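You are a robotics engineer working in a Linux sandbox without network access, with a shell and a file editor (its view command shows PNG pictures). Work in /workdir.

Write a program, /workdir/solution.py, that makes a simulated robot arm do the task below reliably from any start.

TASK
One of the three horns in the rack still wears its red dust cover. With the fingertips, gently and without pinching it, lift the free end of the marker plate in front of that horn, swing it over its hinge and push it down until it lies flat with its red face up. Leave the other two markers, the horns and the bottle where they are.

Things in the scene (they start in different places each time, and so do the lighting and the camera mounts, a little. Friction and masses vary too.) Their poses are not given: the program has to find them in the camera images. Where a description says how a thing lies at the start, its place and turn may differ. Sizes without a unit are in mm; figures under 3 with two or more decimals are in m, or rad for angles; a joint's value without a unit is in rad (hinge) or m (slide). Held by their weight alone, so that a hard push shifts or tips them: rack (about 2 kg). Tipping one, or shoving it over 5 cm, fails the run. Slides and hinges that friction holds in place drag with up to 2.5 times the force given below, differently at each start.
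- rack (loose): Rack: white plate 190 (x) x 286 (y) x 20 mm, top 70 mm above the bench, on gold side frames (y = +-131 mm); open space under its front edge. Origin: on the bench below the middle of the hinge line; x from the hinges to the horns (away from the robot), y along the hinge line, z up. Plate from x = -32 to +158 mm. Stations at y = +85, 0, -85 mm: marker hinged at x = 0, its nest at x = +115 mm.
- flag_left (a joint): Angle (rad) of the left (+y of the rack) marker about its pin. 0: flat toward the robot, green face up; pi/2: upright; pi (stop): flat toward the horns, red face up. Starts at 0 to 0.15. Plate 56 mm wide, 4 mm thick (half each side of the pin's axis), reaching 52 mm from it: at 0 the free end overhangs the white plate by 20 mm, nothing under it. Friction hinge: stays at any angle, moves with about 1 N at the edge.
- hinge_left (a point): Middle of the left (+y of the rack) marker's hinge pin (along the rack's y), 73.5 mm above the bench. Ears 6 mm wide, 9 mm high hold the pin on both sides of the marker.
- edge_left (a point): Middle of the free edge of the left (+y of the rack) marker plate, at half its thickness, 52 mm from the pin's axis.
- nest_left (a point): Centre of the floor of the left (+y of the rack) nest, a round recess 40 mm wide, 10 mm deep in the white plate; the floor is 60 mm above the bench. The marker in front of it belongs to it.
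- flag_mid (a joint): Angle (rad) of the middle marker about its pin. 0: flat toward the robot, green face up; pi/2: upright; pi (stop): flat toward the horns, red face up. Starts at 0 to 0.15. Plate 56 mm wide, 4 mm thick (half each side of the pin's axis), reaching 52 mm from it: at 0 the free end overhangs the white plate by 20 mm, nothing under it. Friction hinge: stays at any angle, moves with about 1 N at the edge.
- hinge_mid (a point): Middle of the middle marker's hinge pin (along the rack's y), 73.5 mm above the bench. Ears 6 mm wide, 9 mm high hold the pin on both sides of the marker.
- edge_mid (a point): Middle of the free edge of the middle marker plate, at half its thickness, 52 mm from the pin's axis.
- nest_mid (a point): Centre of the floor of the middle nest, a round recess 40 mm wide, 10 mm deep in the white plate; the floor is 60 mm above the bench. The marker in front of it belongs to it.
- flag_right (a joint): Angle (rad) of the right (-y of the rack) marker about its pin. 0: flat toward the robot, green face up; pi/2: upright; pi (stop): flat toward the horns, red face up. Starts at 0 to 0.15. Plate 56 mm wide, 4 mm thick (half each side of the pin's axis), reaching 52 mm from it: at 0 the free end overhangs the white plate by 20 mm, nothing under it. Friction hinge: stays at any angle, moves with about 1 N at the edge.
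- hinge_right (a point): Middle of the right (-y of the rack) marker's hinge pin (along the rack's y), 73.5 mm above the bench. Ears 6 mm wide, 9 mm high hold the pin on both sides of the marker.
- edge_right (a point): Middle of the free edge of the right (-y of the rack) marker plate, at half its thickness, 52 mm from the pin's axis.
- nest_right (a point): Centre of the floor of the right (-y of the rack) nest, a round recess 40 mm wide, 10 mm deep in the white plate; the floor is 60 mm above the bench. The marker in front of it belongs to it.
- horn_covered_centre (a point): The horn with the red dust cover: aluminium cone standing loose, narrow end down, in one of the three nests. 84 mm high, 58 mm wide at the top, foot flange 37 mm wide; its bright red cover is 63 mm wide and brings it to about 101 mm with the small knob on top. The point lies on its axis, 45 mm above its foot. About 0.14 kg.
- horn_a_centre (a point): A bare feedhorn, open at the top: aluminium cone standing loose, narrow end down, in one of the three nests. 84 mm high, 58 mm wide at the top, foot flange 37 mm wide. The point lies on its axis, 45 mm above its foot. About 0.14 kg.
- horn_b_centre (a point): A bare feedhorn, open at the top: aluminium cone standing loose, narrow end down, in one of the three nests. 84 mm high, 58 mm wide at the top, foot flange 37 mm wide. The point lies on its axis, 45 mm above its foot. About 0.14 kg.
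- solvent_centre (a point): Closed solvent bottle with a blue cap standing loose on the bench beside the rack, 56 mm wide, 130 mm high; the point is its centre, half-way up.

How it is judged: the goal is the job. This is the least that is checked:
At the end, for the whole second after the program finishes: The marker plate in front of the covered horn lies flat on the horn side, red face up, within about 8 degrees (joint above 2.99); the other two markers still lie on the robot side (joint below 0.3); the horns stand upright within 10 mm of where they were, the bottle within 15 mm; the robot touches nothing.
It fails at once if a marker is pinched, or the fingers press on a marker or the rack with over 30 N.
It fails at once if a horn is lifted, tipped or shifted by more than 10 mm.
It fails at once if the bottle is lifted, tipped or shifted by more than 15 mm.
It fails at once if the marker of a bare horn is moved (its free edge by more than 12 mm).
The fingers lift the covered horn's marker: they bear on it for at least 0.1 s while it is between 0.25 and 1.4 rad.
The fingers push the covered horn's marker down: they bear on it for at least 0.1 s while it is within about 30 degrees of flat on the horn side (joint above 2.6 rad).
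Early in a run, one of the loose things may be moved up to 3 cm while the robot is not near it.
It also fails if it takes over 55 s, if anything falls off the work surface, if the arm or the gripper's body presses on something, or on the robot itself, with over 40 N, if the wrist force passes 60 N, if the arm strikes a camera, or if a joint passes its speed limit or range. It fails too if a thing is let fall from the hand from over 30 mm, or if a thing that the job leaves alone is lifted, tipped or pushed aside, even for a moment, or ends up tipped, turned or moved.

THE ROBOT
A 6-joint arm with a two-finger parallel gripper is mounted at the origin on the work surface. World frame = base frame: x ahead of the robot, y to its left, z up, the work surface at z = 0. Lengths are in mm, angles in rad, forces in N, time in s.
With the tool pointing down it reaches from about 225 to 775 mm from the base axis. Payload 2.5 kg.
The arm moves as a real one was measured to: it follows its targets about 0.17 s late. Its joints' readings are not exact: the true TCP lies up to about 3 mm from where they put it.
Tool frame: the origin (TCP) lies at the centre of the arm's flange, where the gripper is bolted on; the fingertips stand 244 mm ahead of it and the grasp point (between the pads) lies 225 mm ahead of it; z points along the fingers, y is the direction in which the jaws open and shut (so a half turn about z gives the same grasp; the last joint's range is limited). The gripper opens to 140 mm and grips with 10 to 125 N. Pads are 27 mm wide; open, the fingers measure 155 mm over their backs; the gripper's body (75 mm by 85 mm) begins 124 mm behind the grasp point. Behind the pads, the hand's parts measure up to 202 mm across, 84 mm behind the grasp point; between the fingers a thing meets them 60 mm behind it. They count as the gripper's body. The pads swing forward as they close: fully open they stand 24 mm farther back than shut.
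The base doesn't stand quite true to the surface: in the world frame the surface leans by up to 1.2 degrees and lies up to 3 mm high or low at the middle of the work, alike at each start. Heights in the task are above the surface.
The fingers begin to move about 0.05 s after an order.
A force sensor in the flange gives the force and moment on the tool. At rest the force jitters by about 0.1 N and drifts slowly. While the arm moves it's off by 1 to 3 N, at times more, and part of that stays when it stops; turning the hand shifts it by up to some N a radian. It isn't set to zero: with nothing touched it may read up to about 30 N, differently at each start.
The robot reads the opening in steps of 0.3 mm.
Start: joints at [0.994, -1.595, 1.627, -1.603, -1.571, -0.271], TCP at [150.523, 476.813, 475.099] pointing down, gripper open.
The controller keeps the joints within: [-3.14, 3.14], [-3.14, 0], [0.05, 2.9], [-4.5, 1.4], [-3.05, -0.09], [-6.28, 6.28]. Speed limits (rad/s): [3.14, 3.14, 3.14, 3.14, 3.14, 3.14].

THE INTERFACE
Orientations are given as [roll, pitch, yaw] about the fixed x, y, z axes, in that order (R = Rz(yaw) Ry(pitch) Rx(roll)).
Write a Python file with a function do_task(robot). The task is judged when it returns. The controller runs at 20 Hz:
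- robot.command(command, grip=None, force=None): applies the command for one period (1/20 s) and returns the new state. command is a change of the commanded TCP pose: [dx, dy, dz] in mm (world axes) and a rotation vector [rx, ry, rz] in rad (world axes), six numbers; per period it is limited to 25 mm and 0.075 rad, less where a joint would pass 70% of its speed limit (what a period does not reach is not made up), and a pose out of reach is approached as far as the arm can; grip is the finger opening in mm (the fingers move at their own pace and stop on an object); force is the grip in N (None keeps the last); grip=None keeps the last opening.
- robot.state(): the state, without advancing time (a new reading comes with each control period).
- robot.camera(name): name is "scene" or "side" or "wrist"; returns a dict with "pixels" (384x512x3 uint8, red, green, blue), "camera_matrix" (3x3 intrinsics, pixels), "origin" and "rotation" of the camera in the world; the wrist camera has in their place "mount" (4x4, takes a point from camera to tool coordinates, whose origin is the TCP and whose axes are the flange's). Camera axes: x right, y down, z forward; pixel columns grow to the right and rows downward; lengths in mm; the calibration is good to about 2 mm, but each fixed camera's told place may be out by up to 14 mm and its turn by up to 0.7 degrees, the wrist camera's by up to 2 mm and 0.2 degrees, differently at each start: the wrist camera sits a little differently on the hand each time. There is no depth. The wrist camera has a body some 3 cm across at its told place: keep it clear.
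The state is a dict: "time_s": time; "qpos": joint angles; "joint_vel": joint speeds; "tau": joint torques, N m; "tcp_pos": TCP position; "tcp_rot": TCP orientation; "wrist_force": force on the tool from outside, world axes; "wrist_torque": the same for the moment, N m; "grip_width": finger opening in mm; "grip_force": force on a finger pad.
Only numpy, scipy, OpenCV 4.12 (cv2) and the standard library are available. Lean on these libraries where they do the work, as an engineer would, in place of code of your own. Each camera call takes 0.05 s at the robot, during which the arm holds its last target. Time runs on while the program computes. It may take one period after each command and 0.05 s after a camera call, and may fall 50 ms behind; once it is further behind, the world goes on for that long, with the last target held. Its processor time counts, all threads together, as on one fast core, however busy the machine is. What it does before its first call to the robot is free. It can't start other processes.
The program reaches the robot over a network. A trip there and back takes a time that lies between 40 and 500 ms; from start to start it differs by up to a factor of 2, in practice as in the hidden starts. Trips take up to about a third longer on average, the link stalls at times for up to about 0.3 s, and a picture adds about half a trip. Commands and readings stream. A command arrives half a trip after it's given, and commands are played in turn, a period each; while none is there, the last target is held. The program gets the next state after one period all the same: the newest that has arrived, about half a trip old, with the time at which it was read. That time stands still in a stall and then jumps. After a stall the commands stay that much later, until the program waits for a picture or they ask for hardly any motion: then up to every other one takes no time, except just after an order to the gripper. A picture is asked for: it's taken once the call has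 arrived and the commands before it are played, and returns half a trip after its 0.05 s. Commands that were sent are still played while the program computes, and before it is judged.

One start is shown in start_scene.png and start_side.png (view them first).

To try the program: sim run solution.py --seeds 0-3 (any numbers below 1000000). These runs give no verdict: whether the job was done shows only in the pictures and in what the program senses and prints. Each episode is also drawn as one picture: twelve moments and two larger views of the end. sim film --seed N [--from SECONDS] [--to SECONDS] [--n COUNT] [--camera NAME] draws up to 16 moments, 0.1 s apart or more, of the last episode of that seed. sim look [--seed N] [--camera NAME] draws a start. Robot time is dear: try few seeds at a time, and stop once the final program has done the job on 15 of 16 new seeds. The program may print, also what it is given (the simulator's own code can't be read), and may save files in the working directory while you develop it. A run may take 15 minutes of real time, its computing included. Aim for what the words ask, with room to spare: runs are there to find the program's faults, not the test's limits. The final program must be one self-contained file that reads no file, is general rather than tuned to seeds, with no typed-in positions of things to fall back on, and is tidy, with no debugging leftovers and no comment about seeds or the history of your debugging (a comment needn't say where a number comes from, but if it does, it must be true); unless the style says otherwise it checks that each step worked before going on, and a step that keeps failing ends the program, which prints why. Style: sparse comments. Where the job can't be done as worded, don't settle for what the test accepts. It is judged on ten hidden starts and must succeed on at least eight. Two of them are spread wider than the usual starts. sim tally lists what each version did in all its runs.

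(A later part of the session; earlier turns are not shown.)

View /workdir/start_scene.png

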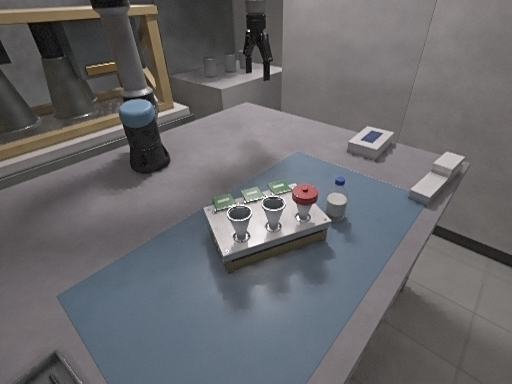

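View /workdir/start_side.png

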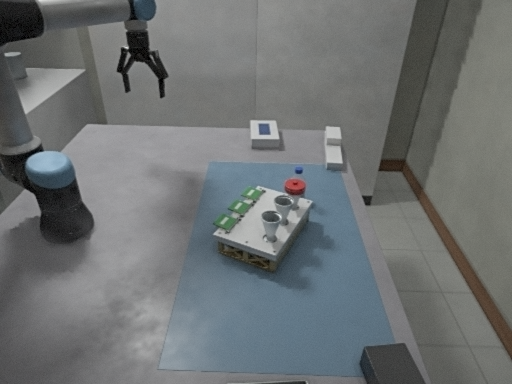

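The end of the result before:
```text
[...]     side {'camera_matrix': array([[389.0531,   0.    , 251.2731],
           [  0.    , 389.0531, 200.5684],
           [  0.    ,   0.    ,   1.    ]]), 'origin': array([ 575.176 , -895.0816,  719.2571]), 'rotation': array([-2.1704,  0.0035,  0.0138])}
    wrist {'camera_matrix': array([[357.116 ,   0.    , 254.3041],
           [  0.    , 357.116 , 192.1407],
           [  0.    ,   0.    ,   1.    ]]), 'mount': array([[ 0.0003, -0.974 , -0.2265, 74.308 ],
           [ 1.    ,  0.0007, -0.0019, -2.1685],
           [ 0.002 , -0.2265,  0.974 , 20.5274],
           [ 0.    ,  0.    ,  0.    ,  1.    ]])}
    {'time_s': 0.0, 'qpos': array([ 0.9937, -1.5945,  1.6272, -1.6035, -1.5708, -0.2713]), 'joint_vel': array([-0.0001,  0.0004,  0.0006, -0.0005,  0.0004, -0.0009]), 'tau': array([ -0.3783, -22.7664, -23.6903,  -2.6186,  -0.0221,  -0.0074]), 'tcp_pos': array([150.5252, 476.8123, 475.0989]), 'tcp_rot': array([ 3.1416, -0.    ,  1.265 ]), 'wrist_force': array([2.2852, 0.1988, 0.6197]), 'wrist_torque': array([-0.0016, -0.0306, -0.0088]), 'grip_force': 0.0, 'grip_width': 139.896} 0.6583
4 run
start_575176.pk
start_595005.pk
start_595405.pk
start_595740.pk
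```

```bash
cd /workdir; cat > base.py <<'E'
import cv2
import numpy as np
from scipy.optimize import least_squares
from scipy.spatial.transform import Rotation as Rot

STATIONS = (85.0, 0.0, -85.0)
PIN_Z = 73.5
PERIOD = 0.05

class View:
    def __init__(self, shot, state=None):
        self.rgb = np.asarray(shot["pixels"], np.float32)
        self.K = np.asarray(shot["camera_matrix"])
        if "mount" in shot:
            mount = np.asarray(shot["mount"])
            tool = Rot.from_euler("xyz", state["tcp_rot"]).as_matrix()
            self.R = tool @ mount[:3, :3]
            self.origin = state["tcp_pos"] + tool @ mount[:3, 3]
        else:
            self.R = Rot.from_euler("xyz", shot["rotation"]).as_matrix()
            self.origin = np.asarray(shot["origin"])
        r, g, b = cv2.split(cv2.GaussianBlur(self.rgb, (0, 0), 0.8))
        self.green = np.clip(((g - np.maximum(r, b)) / (g + 20) - 0.03) / 0.08, 0, 1)
        self.red = np.clip(((r - np.maximum(g, b)) / (r + 20) - 0.15) / 0.15, 0, 1)

    def project(self, points):
        p = (np.asarray(points) - self.origin) @ self.R @ self.K.T
        return p[..., :2] / np.maximum(p[..., 2:], 1.0)

    def sample(self, image, points):
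        return cv2.remap(image, self.project(points).astype(np.float32), None, cv2.INTER_LINEAR)

def search(views, centre, span, cell):
    n = int(span / cell)
    ticks = np.arange(-n, n + 1) * cell
    x, y = np.meshgrid(centre[0] + ticks, centre[1] + ticks)
    plane = np.dstack([x, y, np.full_like(x, PIN_Z + 4)])
    green = np.mean([v.sample(v.green, plane) for v in views], axis=0)
    m = int(140 / cell)
    u, v = np.meshgrid(*[np.arange(-m, m + 1) * cell] * 2)
    best = (-1, None)
    for yaw in np.radians(np.arange(-84, 85, 3)):
        a, b = u * np.cos(yaw) + v * np.sin(yaw), v * np.cos(yaw) - u * np.sin(yaw)
        out = np.maximum(abs(a + 26) - 26, np.min([abs(b - s) for s in STATIONS], axis=0) - 28)
        face, rim = out < 0, (out >= 0) & (out < 14)
        kernel = face / face.sum() - rim / rim.sum()
        _, score, _, (i, j) = cv2.minMaxLoc(cv2.filter2D(green, -1, kernel.astype(np.float32), borderType=cv2.BORDER_CONSTANT))
        if score > best[0]:
            best = (score, np.array([x[j, i], y[j, i], 0, yaw]))
    return best
E
cat > t.py <<'E'
from base import *
import pickle,glob,time
for f in glob.glob('d/start*'):
    D=pickle.load(open(f,'rb'))
    V=[View(D[c]) for c in('scene','side')]
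    for vs in ([V[0]],[V[1]],V):
        t=time.process_time();print(search(vs,(550,0),450,6.),time.process_time()-t)
E
python3 t.py
```

```text
(0.6875855326652527, array([ 5.02000000e+02, -1.20000000e+02,  0.00000000e+00, -1.04719755e-01])) 0.07622257700000001
(0.6354879140853882, array([ 5.20000000e+02, -1.20000000e+02,  0.00000000e+00, -1.04719755e-01])) 0.07554210699999997
(0.5764681696891785, array([ 5.14000000e+02, -1.20000000e+02,  0.00000000e+00, -1.04719755e-01])) 0.07756094899999999
(0.7338610291481018, array([6.22000000e+02, 0.00000000e+00, 0.00000000e+00, 2.61799388e-01])) 0.07823441000000009
(0.7030268311500549, array([ 6.2200000e+02, -6.0000000e+00,  0.0000000e+00,  2.0943951e-01])) 0.07674509900000004
(0.692219614982605, array([6.22000000e+02, 0.00000000e+00, 0.00000000e+00, 2.61799388e-01])) 0.07472888600000016
(0.6150376200675964, array([ 5.2000000e+02,  6.0000000e+00,  0.0000000e+00, -2.0943951e-01])) 0.07374147500000006
(0.7782101631164551, array([ 5.3800000e+02, -6.0000000e+00,  0.0000000e+00, -2.0943951e-01])) 0.07471927599999995
(0.5339062213897705, array([ 5.3800000e+02,  0.0000000e+00,  0.0000000e+00, -2.0943951e-01])) 0.07545838700000007
(0.7090054750442505, array([4.96000000e+02, 1.80000000e+01, 0.00000000e+00, 1.04719755e-01])) 0.07531892699999987
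(0.7500457167625427, array([5.02000000e+02, 1.20000000e+01, 0.00000000e+00, 1.04719755e-01])) 0.075315727
(0.6687383055686951, array([5.02000000e+02, 1.20000000e+01, 0.00000000e+00, 1.04719755e-01])) 0.07726137
```

```bash
cd /workdir; cat > arm.py <<'E'

TIP = np.array([0.0, 0.0, 244.0])

def hand(yaw, tilt=0.0):
    return Rot.from_euler("yz", [-tilt, yaw]) * Rot.from_euler("xz", [np.pi, np.pi / 2])

def world(pose, p):
    return Rot.from_euler("z", pose[3]).apply(p) + pose[:3]

class Arm:
    def __init__(self, robot):
        self.robot = robot
        self.state = robot.state()
        self.tip, self.rot = self.measured()

    def measured(self):
        rot = Rot.from_euler("xyz", self.state["tcp_rot"])
        return self.state["tcp_pos"] + rot.apply(TIP), rot

    def step(self, tip, rot, **grip):
        shift = tip - rot.apply(TIP) - self.tip + self.rot.apply(TIP)
        self.state = self.robot.command(np.r_[shift, (rot * self.rot.inv()).as_rotvec()], **grip)
        self.tip, self.rot = tip, rot

    def move(self, tip, rot, speed=200.0):
        start, first = self.tip, self.rot
        turn = (rot * first.inv()).as_rotvec()
        n = int(max(np.linalg.norm(tip - start) / speed, np.linalg.norm(turn) / 0.6, 0.3) / PERIOD)
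        for s in (1 - np.cos(np.linspace(0, np.pi, n + 1)[1:])) / 2:
            self.step(start + s * (tip - start), Rot.from_rotvec(s * turn) * first)

    def wait(self, t):
        for _ in range(int(t/PERIOD)): self.step(self.tip, self.rot)
E
cat base.py arm.py > p1.py; cat >> p1.py <<'E'
import pickle
def do_task(robot):
    np.set_printoptions(precision=2,suppress=True)
    arm=Arm(robot)
    S=[robot.camera(c) for c in('scene','side')]
    sc,pose=search([View(s) for s in S],(550,0),450,6.)
    print(sc,pose); D={'pose':pose,'v':[]}
    def snap():
        arm.wait(1.2); c=robot.camera('wrist'); arm.wait(.05)
        D['v'].append((c,arm.state)); print(arm.state['time_s'],arm.measured()[0]-arm.tip,arm.state['qpos'],arm.state['wrist_force'],arm.state['grip_width'],arm.state['grip_force'])
    arm.move(world(pose,[10,0,215]),hand(pose[3]-np.pi/2)); snap()
    arm.move(world(pose,[10,0,215]),hand(pose[3])); snap()
    arm.step(arm.tip,arm.rot,grip=0,force=20)
    arm.move(world(pose,[-80,0,130]),hand(pose[3],.52)); snap()
    arm.move(world(pose,[-85,0,55]),hand(pose[3],.52)); snap()
    D['side']=robot.camera('side')
    pickle.dump(D,open('d/v_%d.pk'%int(pose[0]),'wb'))
E
sim run p1.py --seeds 0-2; python3 -c "
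import cv2,pickle,glob,numpy as np
R=[]
for f in sorted(glob.glob('d/v_*')):
    D=pickle.load(open(f,'rb')); R.append(np.vstack([v[0]['pixels'] for v in D['v']]))
cv2.imwrite('m.png',np.hstack(R)[...,::-1])"
```

View /workdir/m.png

```text
seed 0: ran (14.37 s)
  peaks (forces smoothed over 0.04 s; joint_speed as a share of its limit): {'wrist_N': 1.97, 'joint_speed': 0.49}
  printed:
    0.5339062213897705 [538.     0.     0.    -0.21]
    4.8083 [-0. -0.  0.] [-0.25 -1.48  1.55 -1.64 -1.57 -0.04] [ 6.1  -0.66 -8.14] 139.896 0.0
    8.7833 [-0.  0.  0.] [-0.25 -1.48  1.55 -1.64 -1.57 -1.61] [ 2.37  5.8  -8.17] 139.896 0.0
    11.1 [-0.  0. -0.] [-0.29 -1.99  2.45 -2.54 -1.53 -1.64] [ 2.83  4.55 -7.65] 0.0 0.0
    12.85 [ 0. -0.  0.] [-0.29 -1.84  2.59 -2.85 -1.53 -1.64] [ 2.55  4.73 -7.99] 0.0 0.0
seed 1: ran (14.44 s)
  peaks (forces smoothed over 0.04 s; joint_speed as a share of its limit): {'wrist_N': 1.98, 'joint_speed': 0.52}
  printed:
    0.692219614982605 [622.     0.     0.     0.26]
    5.0 [-0. -0.  0.] [-0.21 -1.27  1.3  -1.6  -1.57 -0.47] [-3.24 -4.66 -2.14] 139.896 0.0
    8.9667 [-0. -0.  0.] [-0.21 -1.27  1.3  -1.6  -1.57 -2.04] [ 2.13 -2.9  -1.48] 139.896 0.0
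    11.2333 [-0.  0.  0.] [-0.52 -1.75  2.25 -2.46 -1.21 -2.29] [ 0.9  -3.66 -0.6 ] 0.0 0.0
    12.9417 [-0.  0. -0.] [-0.53 -1.62  2.38 -2.72 -1.21 -2.3 ] [ 0.53 -3.82 -0.41] 0.0 0.0
seed 2: ran (15.17 s)
  peaks (forces smoothed over 0.04 s; joint_speed as a share of its limit): {'wrist_N': 1.98, 'joint_speed': 0.49}
  printed:
    0.5764681696891785 [ 514.  -120.     0.    -0.1]
    5.4 [ 0.   -0.   -0.01] [-0.48 -1.5   1.57 -1.64 -1.57 -0.37] [-1.2  -1.89 -6.25] 139.896 0.0
    9.45 [ 0.01 -0.    0.  ] [-0.48 -1.5   1.57 -1.64 -1.57 -1.94] [-0.44 -1.11 -7.43] 139.896 0.0
    11.8 [ 0. -0. -0.] [-0.84 -2.09  2.46 -2.35 -1.23 -2.23] [-0.49 -1.63 -6.13] 0.0 0.0
    13.5833 [ 0.  0. -0.] [-0.85 -1.96  2.62 -2.63 -1.23 -2.25] [-0.8  -2.08 -5.71] 0.0 0.0
seed 0 drawn, picture: /workdir/pics/film_7_0.png
seed 1 drawn, picture: /workdir/pics/film_7_1.png
seed 2 drawn, picture: /workdir/pics/film_7_2.png
3 run
```

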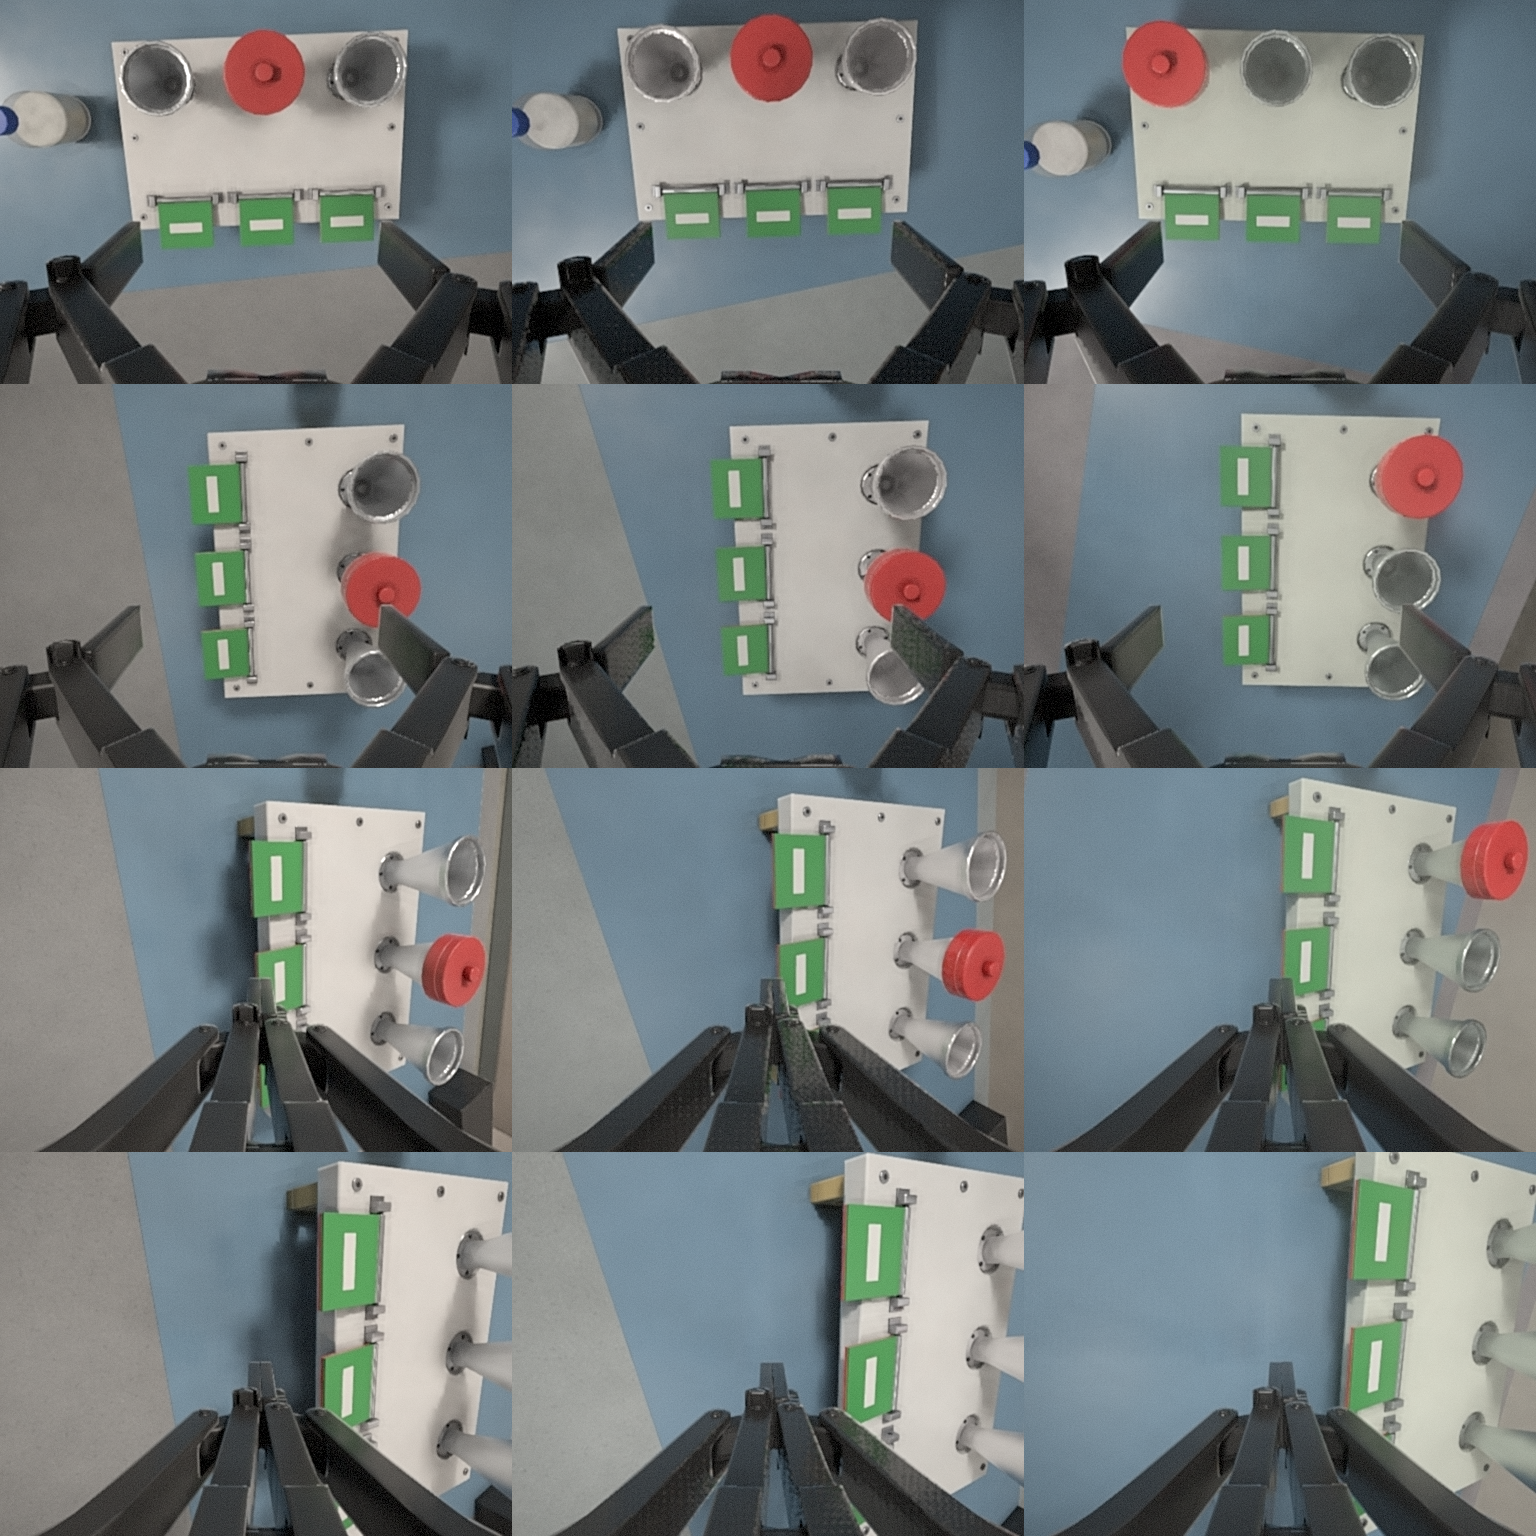

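```bash
cd /workdir; python3 -c "
from base import *
import pickle,glob
D=pickle.load(open('d/v_622.pk','rb'))
v=View(D['side']); st=D['v'][-1][1]; R=Rot.from_euler('xyz',st['tcp_rot'])
y,z=np.meshgrid(np.arange(-100,100,.33),np.arange(0,270,.33))
P=R.apply(np.c_[0*y.ravel()-13,y.ravel(),z.ravel()]).reshape(*y.shape,3)+st['tcp_pos']
a=cv2.remap(v.rgb,v.project(P).astype('f'),None,cv2.INTER_CUBIC)
b=cv2.resize(D['v'][-1][0]['pixels'][190:330,190:330],(a.shape[0],)*2,interpolation=cv2.INTER_CUBIC)
cv2.imwrite('m.png',255*(np.hstack([a,b])[...,::-1].clip(0,255)/255)**.6)
w=View(*D['v'][-1])
for p in ([13.5,-7.5,244],[13.5,7.5,244],[13.5,7.5,224],[13.5,7.5,204],[13.5,7.5,184]): print(w.project(R.apply(p)+st['tcp_pos']))
"
```

View /workdir/m.png

View /workdir/pics/film_7_2.png

```text
[246.75311872 205.41529822]
[269.89954694 205.43324043]
[271.26481934 214.28856607]
[272.90647015 224.9365163 ]
[274.91787327 237.98272578]
[ WARN:0@0.349] global loadsave.cpp:1063 imwrite_ Unsupported depth image for selected encoder is fallbacked to CV_8U.
```

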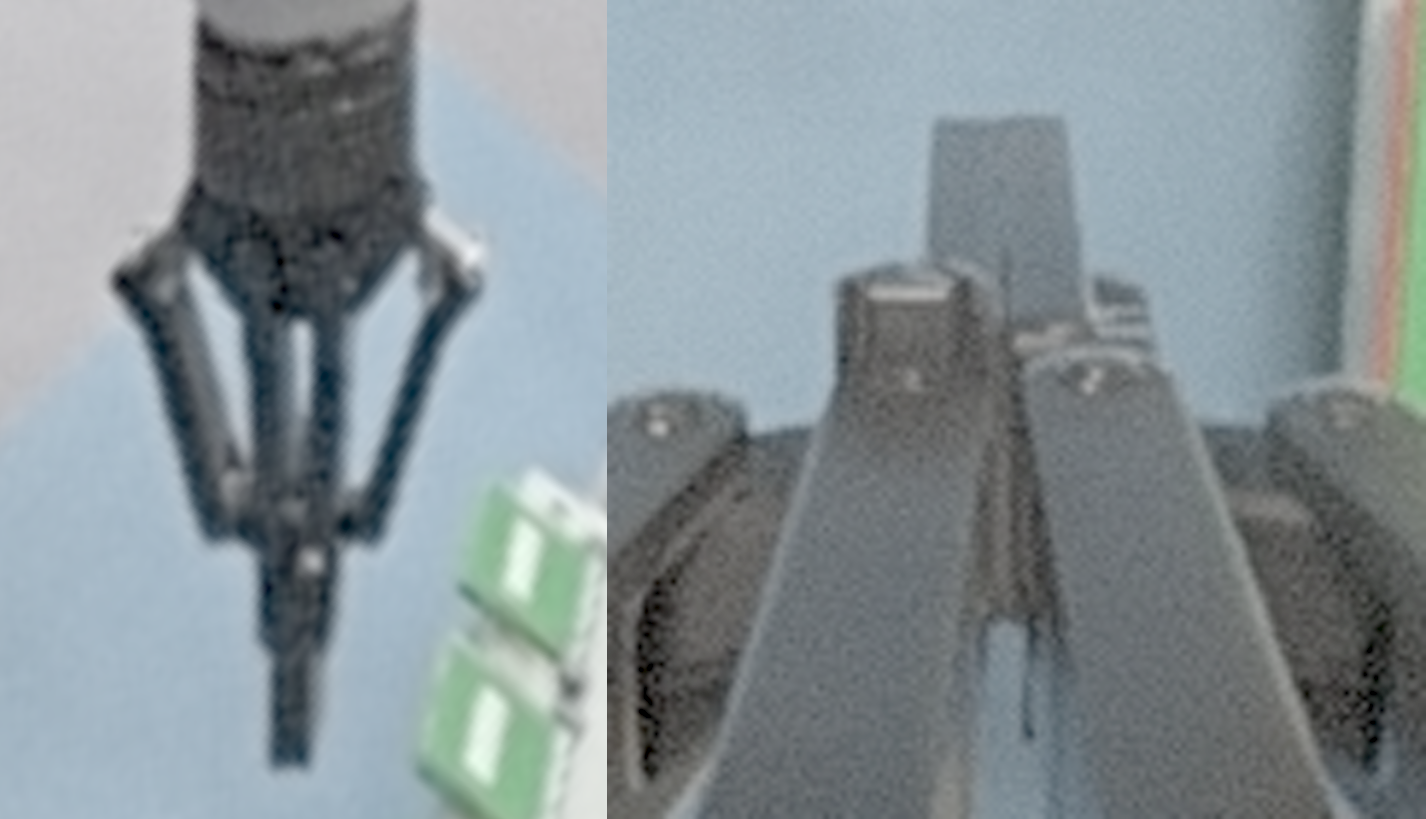

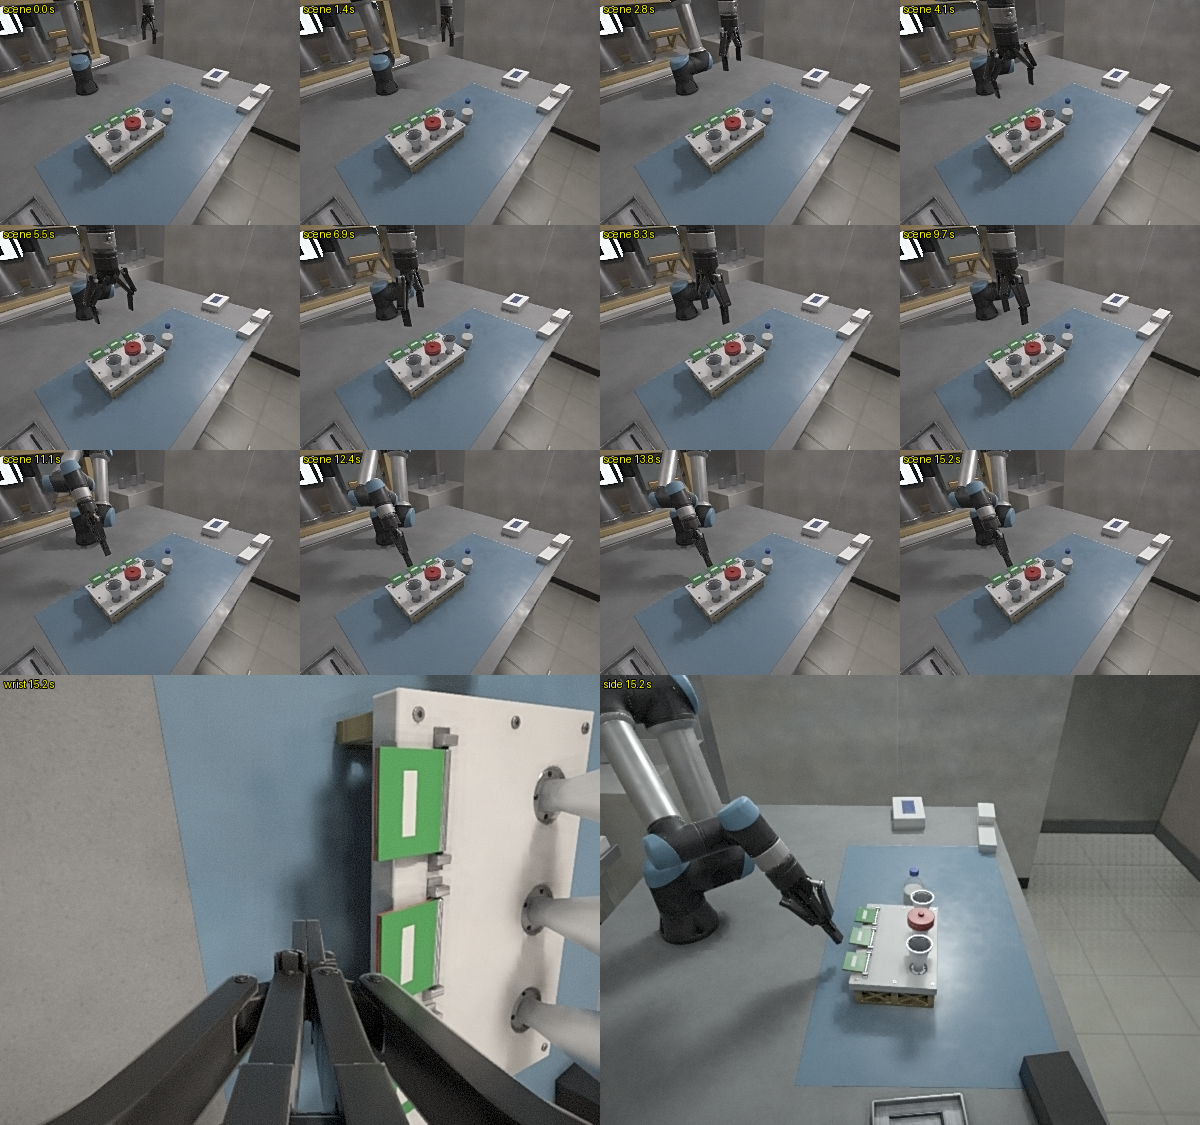

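```bash
cd /workdir; cat > solution.py <<'E'
"""Turn over the marker in front of the covered horn with the shut fingertips.

Lengths are in mm, angles in rad, forces in N.
"""
import cv2
import numpy as np
from scipy.ndimage import gaussian_filter1d
from scipy.optimize import least_squares
from scipy.spatial.transform import Rotation as Rot

PERIOD = 0.05
LAST_ATTEMPT_START = 32.0

# Rack frame.
STATIONS = np.array([85.0, 0.0, -85.0])
NAMES = ("left", "middle", "right")
PIN_Z = 73.5
MARKER_REACH, MARKER_HALF_WIDTH, MARKER_HALF_THICKNESS = 52.0, 28.0, 2.0
PLATE_CORNERS = np.array([[-32, -143, 70], [158, -143, 70], [158, 143, 70], [-32, 143, 70]], float)
COVER_X, COVER_Z = 115.0, 150.0

# The shut fingers form a blade that leans back by TILT to reach under the marker.
# The toe is the upper corner of its end and the heel the lower one.
TIP = np.array([0.0, 0.0, 244.0])
TILT = np.radians(30)
TOE = 7.5 * np.array([np.cos(TILT), 0.0, np.sin(TILT)])
HEEL = -TOE
OVERHEAD = np.array([45.0, -35.0, 235.0])
LOOKOUT = np.array([-35.0, -25.0, 165.0])

# Measured from the middle of the hinge pin.
TOE_ENTRY = np.array([-60.0, 0.0, -33.0])
SWING_RADIUS = 41.0
HEEL_PRESS = np.array([37.0, 0.0, 9.0])

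SEAT_FORCE = 6.0
JAM_FORCE = 14.0
FLAT = np.pi - 0.1


class StepFailed(Exception):
    pass


class View:
    """A picture with the pose of the camera that took it."""

    def __init__(self, shot, state=None):
        self.K = np.asarray(shot["camera_matrix"])
        if "mount" in shot:
            mount = np.asarray(shot["mount"])
            tool = Rot.from_euler("xyz", state["tcp_rot"]).as_matrix()
            self.R = tool @ mount[:3, :3]
            self.origin = state["tcp_pos"] + tool @ mount[:3, 3]
        else:
            self.R = Rot.from_euler("xyz", shot["rotation"]).as_matrix()
            self.origin = np.asarray(shot["origin"])
        r, g, b = cv2.split(cv2.GaussianBlur(np.asarray(shot["pixels"], np.float32), (0, 0), 0.8))
        self.is_green = np.clip(((g - np.maximum(r, b)) / (g + 20) - 0.03) / 0.08, 0, 1)
        self.is_red = np.clip(((r - np.maximum(g, b)) / (r + 20) - 0.10) / 0.10, 0, 1)
        self.contrast = {"green": g - (r + b) / 2, "red": r - (g + b) / 2, "white": r}

    def project(self, points):
        p = (points - self.origin) @ self.R @ self.K.T
        return p[..., :2] / np.maximum(p[..., 2:], 1.0)


class Rack:
    """Position, roll, pitch and yaw of the rack, then the three marker angles."""

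    def __init__(self, params):
        self.params = np.array(params, float)
        self.origin, self.yaw, self.angles = self.params[:3], self.params[5], self.params[6:]
        self.R = Rot.from_euler("xyz", self.params[3:6]).as_matrix()

    def world(self, points):
        return np.asarray(points) @ self.R.T + self.origin

    def from_pin(self, station, points):
        return self.world(np.add(points, [0.0, STATIONS[station], PIN_Z]))

    def distance(self, other):
        return max(np.linalg.norm(self.from_pin(i, 0) - other.from_pin(i, 0)) for i in range(3))

    def outlines(self):
        """Corners of the three markers and of the plate, anticlockwise from above."""
        shapes = []
        for station, angle in enumerate(self.angles):
            side = np.sign(np.cos(angle))
            along = np.outer([8, MARKER_REACH, MARKER_REACH, 8], [-np.cos(angle), 0, np.sin(angle)])
            across = np.outer([1, 1, -1, -1], [0, MARKER_HALF_WIDTH, 0])
            layer = MARKER_HALF_THICKNESS / 2 * np.array([np.sin(angle), 0, np.cos(angle)])
            shapes.append(self.from_pin(station, along + side * (across + layer)))
        return np.array(shapes + [self.world(PLATE_CORNERS)])


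def sample(image, pixels):
    return cv2.remap(image, pixels.astype(np.float32), None, cv2.INTER_LINEAR)


def search_rack(views, centre, span, cell, yaws):
    """Match the row of three green markers on the plane in which they lie."""
    ticks = np.arange(-span, span + cell, cell)
    x, y = np.meshgrid(centre[0] + ticks, centre[1] + ticks)
    plane = np.dstack([x, y, np.full(x.shape, PIN_Z + MARKER_HALF_THICKNESS)])
    green = np.mean([sample(view.is_green, view.project(plane)) for view in views], axis=0)
    half = int(145 / cell)
    u, v = np.meshgrid(*[np.arange(-half, half + 1) * cell] * 2)
    matches = []
    for yaw in yaws:
        a, b = u * np.cos(yaw) + v * np.sin(yaw), v * np.cos(yaw) - u * np.sin(yaw)
        outside = np.maximum(abs(a + MARKER_REACH / 2) - MARKER_REACH / 2,
                             np.min([abs(b - s) for s in STATIONS], axis=0) - MARKER_HALF_WIDTH)
        face, rim = outside < 0, (outside >= 0) & (outside < 14)
        kernel = (face / face.sum() - rim / rim.sum()).astype(np.float32)
        _, score, _, (i, j) = cv2.minMaxLoc(cv2.filter2D(green, -1, kernel, borderType=cv2.BORDER_CONSTANT))
        matches.append((score, x[j, i], y[j, i], yaw))
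    score, x, y, yaw = max(matches)
    if score < 0.2:
        raise StepFailed("the three green markers are not in sight")
    return Rack([x, y, 0, 0, 0, yaw, 0.07, 0.07, 0.07])


def edge_points(view, rack):
    """Pixels along three sides of each outline, and their outward normals."""
    corners = view.project(rack.outlines())
    sides = np.diff(corners, axis=1)[:, :, None]
    points = corners[:, :3, None] + sides * np.linspace(0.1, 0.9, 14)[:, None]
    normals = sides[..., ::-1] * [-1, 1] / np.linalg.norm(sides, axis=-1, keepdims=True)
    return points.reshape(4, -1, 2), np.broadcast_to(normals, points.shape).reshape(4, -1, 2)


def find_edges(view, rack, reach):
    """Where each outline's colour falls off fastest within reach pixels, and whether it clearly does."""
    colours = ["green" if angle < np.pi / 2 else "red" for angle in rack.angles] + ["white"]
    points, normals = edge_points(view, rack)
    offsets = np.arange(-reach, reach + 0.1, 0.25)
    lines = points[:, :, None] + normals[:, :, None] * offsets[:, None]
    profiles = np.array([sample(view.contrast[c], line) for c, line in zip(colours, lines)])
    fall = -gaussian_filter1d(profiles, 2.0, order=1, mode="nearest") / 0.25
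    return points + normals * offsets[fall.argmax(axis=-1), None], fall.max(axis=-1) > 3.0


def fit_rack(view, rack):
    """Fit the rack and marker angles to the edges; also return the share of each outline that fits."""
    rest = np.r_[0.0, 0.0, 0.0, rack.angles]
    spread = np.array([10.0, 0.015, 0.015, 0.2, 0.2, 0.2])

    def gaps(params, found):
        points, normals = edge_points(view, Rack(params))
        return ((found - points) * normals).sum(axis=-1)

    def residuals(params, found, clear):
        return np.r_[gaps(params, found)[clear], (params[[2, 3, 4, 6, 7, 8]] - rest) / spread * 0.5]

    for reach in (12, 6, 3):
        found, clear = find_edges(view, rack, reach)
        rack = Rack(least_squares(residuals, rack.params, args=(found, clear), loss="cauchy",
                                  f_scale=reach / 5, x_scale="jac", max_nfev=15).x)
    return rack, (clear & (abs(gaps(rack.params, found)) < 1.2)).mean(axis=1)


def locate_rack(view, guess):
    yaws = guess.yaw + np.radians(np.arange(-14, 15, 2))
    rack, support = fit_rack(view, search_rack([view], guess.origin, 210, 3, yaws))
    if support[:3].mean() < 0.6 or abs(rack.origin[2]) > 15:
        raise StepFailed("the rack's outline does not fit the wrist picture")
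    return rack


def covered_station(view, rack):
    x, y = np.meshgrid(*[np.linspace(-18, 18, 9)] * 2)
    patch = np.dstack([COVER_X + x, y, np.full(x.shape, COVER_Z)])
    red = [sample(view.is_red, view.project(rack.world(patch + [0, s, 0]))).mean() for s in STATIONS]
    _, second, best = np.argsort(red)
    if red[best] - red[second] < 0.35:
        raise StepFailed("no single horn shows a red cover")
    return int(best)


def hand(yaw, tilt):
    """Jaws along the rack's x axis, fingers pointing down and ahead by tilt."""
    return Rot.from_euler("yz", [-tilt, yaw]) * Rot.from_euler("xz", [np.pi, np.pi / 2])


class Arm:
    """Moves the point between the shut fingertips; tip and rot hold the commanded pose."""

    def __init__(self, robot):
        self.robot = robot
        self.state = robot.state()
        self.tip, self.rot = self.measured()

    def measured(self):
        rot = Rot.from_euler("xyz", self.state["tcp_rot"])
        return self.state["tcp_pos"] + rot.apply(TIP), rot

    def step(self, tip, rot, **grip):
        shift = (tip - rot.apply(TIP)) - (self.tip - self.rot.apply(TIP))
        self.state = self.robot.command(np.r_[shift, (rot * self.rot.inv()).as_rotvec()], **grip)
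        self.tip, self.rot = tip, rot

    def hold(self, **grip):
        self.step(self.tip, self.rot, **grip)
        return self.state

    def wait(self, done, complaint):
        for _ in range(60):
            self.hold()
            if done():
                return
        raise StepFailed(complaint)

    def settle(self):
        try:
            self.wait(lambda: np.linalg.norm(self.measured()[0] - self.tip) < 0.3,
                      "the arm did not reach its target")
        except StepFailed:
            self.tip, self.rot = self.measured()
            raise

    def move(self, tip, rot, speed=160.0):
        start, first = self.tip, self.rot
        turn = (rot * first.inv()).as_rotvec()
        seconds = max(np.linalg.norm(tip - start) / speed, np.linalg.norm(turn) / 0.5, 0.3)
        for s in (1 - np.cos(np.linspace(0, np.pi, int(seconds / PERIOD) + 1)[1:])) / 2:
            self.step(start + s * (tip - start), Rot.from_rotvec(s * turn) * first)

    def resting_force(self):
        self.settle()
        return np.mean([self.hold()["wrist_force"] for _ in range(4)], axis=0)

    def look(self):
        self.settle()
        shot = self.robot.camera("wrist")
        return View(shot, self.hold())


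def survey(arm):
    """Find the rack and the covered horn; two wrist pictures must agree on both."""
    views = [View(arm.robot.camera(name)) for name in ("scene", "side")]
    rack = search_rack(views, (500, 0), 480, 6, np.radians(np.arange(-84, 85, 4)))
    arm.move(rack.world(OVERHEAD), hand(rack.yaw, 0.0), speed=260.0)
    view = arm.look()
    first = locate_rack(view, rack)
    station = covered_station(view, first)
    arm.move(first.world(LOOKOUT), hand(first.yaw, TILT))
    view = arm.look()
    rack = locate_rack(view, first)
    if rack.distance(first) > 5.0 or covered_station(view, rack) != station:
        raise StepFailed("two pictures of the rack disagree")
    return rack, station


def approach(arm, rack, station):
    """Bring the shut fingers in front of the marker, below its free end."""
    arm.hold(grip=0.0, force=30.0)
    entry = TOE_ENTRY - TOE
    arm.move(rack.from_pin(station, entry + [-15, 0, 95]), hand(rack.yaw, TILT))
    arm.wait(lambda: arm.state["grip_width"] < 1.0, "the fingers did not shut")
    arm.move(rack.from_pin(station, entry), arm.rot, speed=100.0)


def confirm_marker(arm, rack, station):
    """Check that the part of the marker not hidden by the fingers is where it should be."""
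    view = arm.look()
    _, clear = find_edges(view, rack, 6)
    near_side, free_edge, _ = clear[station].reshape(3, -1).mean(axis=1)
    if min(near_side, free_edge) < 0.4:
        arm.move(arm.tip + rack.R @ [-25, 0, 170], arm.rot)
        arm.hold(grip=140.0)
        raise StepFailed("the marker is no longer where it was seen")


def get_ready(arm):
    for tries_left in (2, 1, 0):
        try:
            rack, station = survey(arm)
            approach(arm, rack, station)
            confirm_marker(arm, rack, station)
            return rack, station
        except StepFailed as problem:
            if not tries_left:
                raise
            print(f"Looking again: {problem}.")


def swing(arm, rack, station):
    """Lift the free end and carry it over the hinge; back out along the same path if it jams."""
    angles = np.radians(np.linspace(-16, 148, 42))
    arc = SWING_RADIUS * np.c_[-np.cos(angles), np.zeros_like(angles), np.sin(angles)]
    corners = rack.from_pin(station, np.vstack([TOE_ENTRY - TOE, arc - TOE, HEEL_PRESS - HEEL]))
    travel = np.r_[0, np.cumsum(np.linalg.norm(np.diff(corners, axis=0), axis=1))]
    stops = np.linspace(0, travel[-1], int(travel[-1] / (32.0 * PERIOD)))
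    path = np.column_stack([np.interp(stops, travel, axis) for axis in corners.T])
    zero = arm.resting_force()
    for i, point in enumerate(path):
        arm.step(point, arm.rot)
        if np.linalg.norm(arm.state["wrist_force"] - zero) > JAM_FORCE:
            for back in path[i::-2]:
                arm.step(back, arm.rot)
            raise StepFailed("the fingers met too much resistance in the swing")


def press(arm, rack, station):
    """Creep down on the marker until its stop pushes back."""
    start = rack.from_pin(station, HEEL_PRESS - HEEL)
    arm.move(start + [0, 0, 2], arm.rot)
    zero = arm.resting_force()
    arm.move(start, arm.rot)
    for _ in range(int(12.0 / PERIOD)):
        if arm.state["wrist_force"][2] - zero[2] > SEAT_FORCE:
            return
        if start[2] - arm.tip[2] > 14.0:
            break
        # Readings come late, so the target is kept close to the last reported height.
        lead = self_lead = arm.measured()[0][2] - arm.tip[2]
        arm.step(arm.tip - [0, 0, np.clip(1.0 - lead, 0.02, 0.15)], arm.rot)
    raise StepFailed("the marker's stop was not felt")


def withdraw(arm, rack):
    rise = rack.world(LOOKOUT)[2] - arm.tip[2]
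    arm.move(arm.tip + rack.R @ [-15, 0, rise], arm.rot)
    arm.hold(grip=140.0)
    arm.move(rack.world(LOOKOUT), arm.rot)
    arm.wait(lambda: arm.state["grip_width"] > 135.0, "the fingers did not open")


def inspect(arm, rack, station):
    """Check that the marker lies flat, red face up; return its angle."""
    expected = Rack(rack.params)
    expected.angles[station] = np.pi
    seen, support = fit_rack(arm.look(), expected)
    if support[station] < 0.6 or seen.angles[station] < FLAT:
        raise StepFailed("the marker is not seen lying flat with its red face up")
    return seen.angles[station]


def turn_marker(arm, rack, station):
    for tries_left in (1, 0):
        try:
            try:
                swing(arm, rack, station)
                press(arm, rack, station)
            finally:
                withdraw(arm, rack)
            return inspect(arm, rack, station)
        except StepFailed as problem:
            if not tries_left or arm.state["time_s"] > LAST_ATTEMPT_START:
                raise
            print(f"Trying again: {problem}.")
            approach(arm, rack, station)


def do_task(robot):
    cv2.setNumThreads(1)
    arm = Arm(robot)
    try:
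        rack, station = get_ready(arm)
        angle = turn_marker(arm, rack, station)
        print(f"Done: the {NAMES[station]} marker lies red face up at {angle:.2f} rad.")
    except StepFailed as problem:
        print(f"Stopped: {problem}.")
E
sed -i 's/lead = self_lead = /lead = /' solution.py
cat > t.py <<'E'
from solution import *
import pickle,glob,time
np.set_printoptions(precision=3,suppress=True,linewidth=150)
for f in sorted(glob.glob('d/v_*')):
    D=pickle.load(open(f,'rb')); p=D['pose']; g=Rack([p[0],p[1],0,0,0,p[3],0,0,0])
    for k,(c,s) in enumerate(D['v']):
        v=View(c,s);t=time.process_time()
        r0=search_rack([v],g.origin,210,3,g.yaw+np.radians(np.arange(-14,15,2))) if k<2 else r1
        r,sup=fit_rack(v,r0)
        if k==1:r1=r
        print(r.params,sup,round(time.process_time()-t,2),covered_station(v,r) if k<3 else '')
E
python3 t.py
```

```text
[ 508.05  -126.914    0.92     0.011    0.01    -0.063    0.073    0.125    0.11 ] [1.    1.    1.    0.929] 0.06 1
[ 511.532 -129.649    1.008    0.01     0.007   -0.062    0.048    0.135    0.118] [1.    1.    1.    0.667] 0.07 1
[ 509.702 -129.746    2.953    0.004    0.011   -0.062    0.081    0.132    0.111] [1.    0.571 0.357 0.595] 0.04 1
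[ 509.023 -128.997    2.936    0.004    0.009   -0.063    0.079    0.136    0.134] [1.    0.667 0.095 0.667] 0.05 
[542.274  -2.843   3.257   0.018   0.008  -0.18    0.007   0.071   0.07 ] [1.    1.    1.    0.881] 0.06 1
[544.314  -6.372   3.08    0.01    0.011  -0.178   0.003   0.093   0.086] [1.   1.   1.   0.69] 0.07 1
[542.575  -5.777   4.492   0.006   0.021  -0.177  -0.001   0.078  -0.087] [1.    0.714 0.048 0.619] 0.04 1
[541.871  -5.325   4.634   0.004   0.019  -0.178   0.001   0.082   0.225] [1.    0.833 0.024 0.619] 0.06 
[618.51    8.966   1.793   0.017   0.008   0.241   0.06    0.12    0.139] [1.    1.    1.    0.881] 0.06 0
[621.011   5.24    1.693   0.012   0.003   0.241   0.079   0.143   0.148] [1.   1.   1.   0.69] 0.06 0
[618.903   4.854   2.059   0.007   0.007   0.241   0.089   0.161   0.156] [1.    0.833 0.262 0.595] 0.04 0
[617.733   5.494   2.407   0.007   0.008   0.239   0.074   0.153   0.158] [1.    0.976 0.071 0.405] 0.06
```

```bash
cd /workdir; cat > wrap.py <<'E'


import pickle
_do=do_task
LOG=[];SHOTS=[];PH=['']
def _w(name):
    f=globals()[name]
    def g(*a,**k):
        if name not in('fit_rack',): PH[0]=name
        r=f(*a,**k)
        if name=='fit_rack': print(' fit',np.round(r[0].params,3).tolist(),r[1].round(2))
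        return r
    globals()[name]=g
for _n in('survey','approach','confirm_marker','swing','press','withdraw','inspect','fit_rack'):_w(_n)
class Spy:
    def __init__(s,r): s.r=r
    def state(s): return s.r.state()
    def camera(s,n):
        c=s.r.camera(n);SHOTS.append((n,c,s.r.state()));return c
    def command(s,*a,**k):
        st=s.r.command(*a,**k);LOG.append((PH[0],st));return st
def do_task(robot):
    LOG.clear();SHOTS.clear()
    _do(Spy(robot))
    key=int(SHOTS[1][1]['origin'][0]*1000)
    T={}
    for p,s in LOG:T.setdefault(p,round(s['time_s'],1))
    print(key,T,'elbow',round(max(s['qpos'][2] for _,s in LOG),2))
    pickle.dump((LOG,SHOTS),open('d/run_%d.pk'%key,'wb'))
E
cat solution.py wrap.py > dbg.py; sim run dbg.py --seeds 0-1
```

```text
seed 0: ran (21.67 s, 0.07 s of it while the program computed)
  peaks (forces smoothed over 0.04 s; joint_speed as a share of its limit): {'wrist_N': 7.69, 'joint_speed': 0.42}
  printed:
     fit [543.829, -6.78, 3.893, 0.011, 0.011, -0.177, -0.031, 0.048, 0.069] [1.   1.   1.   0.62]
     fit [542.627, -7.206, 3.894, -0.0, 0.012, -0.177, 0.041, 0.104, 0.09] [1.   1.   1.   0.64]
     fit [543.318, -7.182, 3.926, 0.001, 0.013, -0.179, 0.033, 3.144, 0.096] [1.   1.   1.   0.67]
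    Done: the middle marker lies red face up at 3.14 rad.
    595740 {'survey': 0.4, 'approach': 5.3, 'confirm_marker': 7.0, 'swing': 7.6, 'press': 13.0, 'withdraw': 18.5, 'inspect': 19.8} elbow 2.57
seed 1: ran (20.88 s, 0.07 s of it while the program computed)
  peaks (forces smoothed over 0.04 s; joint_speed as a share of its limit): {'wrist_N': 7.58, 'joint_speed': 0.47}
  printed:
     fit [621.315, 3.594, -0.796, -0.0, -0.004, 0.241, 0.229, 0.185, 0.177] [1.   1.   1.   0.52]
     fit [619.565, 4.125, 1.645, 0.003, 0.006, 0.242, 0.098, 0.16, 0.151] [1.   1.   1.   0.64]
     fit [619.581, 3.966, 1.673, 0.003, 0.008, 0.242, 3.12, 0.155, 0.145] [1.   1.   1.   0.67]
    Done: the left marker lies red face up at 3.12 rad.
    595405 {'survey': 0.4, 'approach': 5.4, 'confirm_marker': 7.2, 'swing': 7.8, 'press': 13.2, 'withdraw': 17.6, 'inspect': 18.9} elbow 2.43
seed 0 drawn, picture: /workdir/pics/film_9_0.png
seed 1 drawn, picture: /workdir/pics/film_9_1.png
2 run
```

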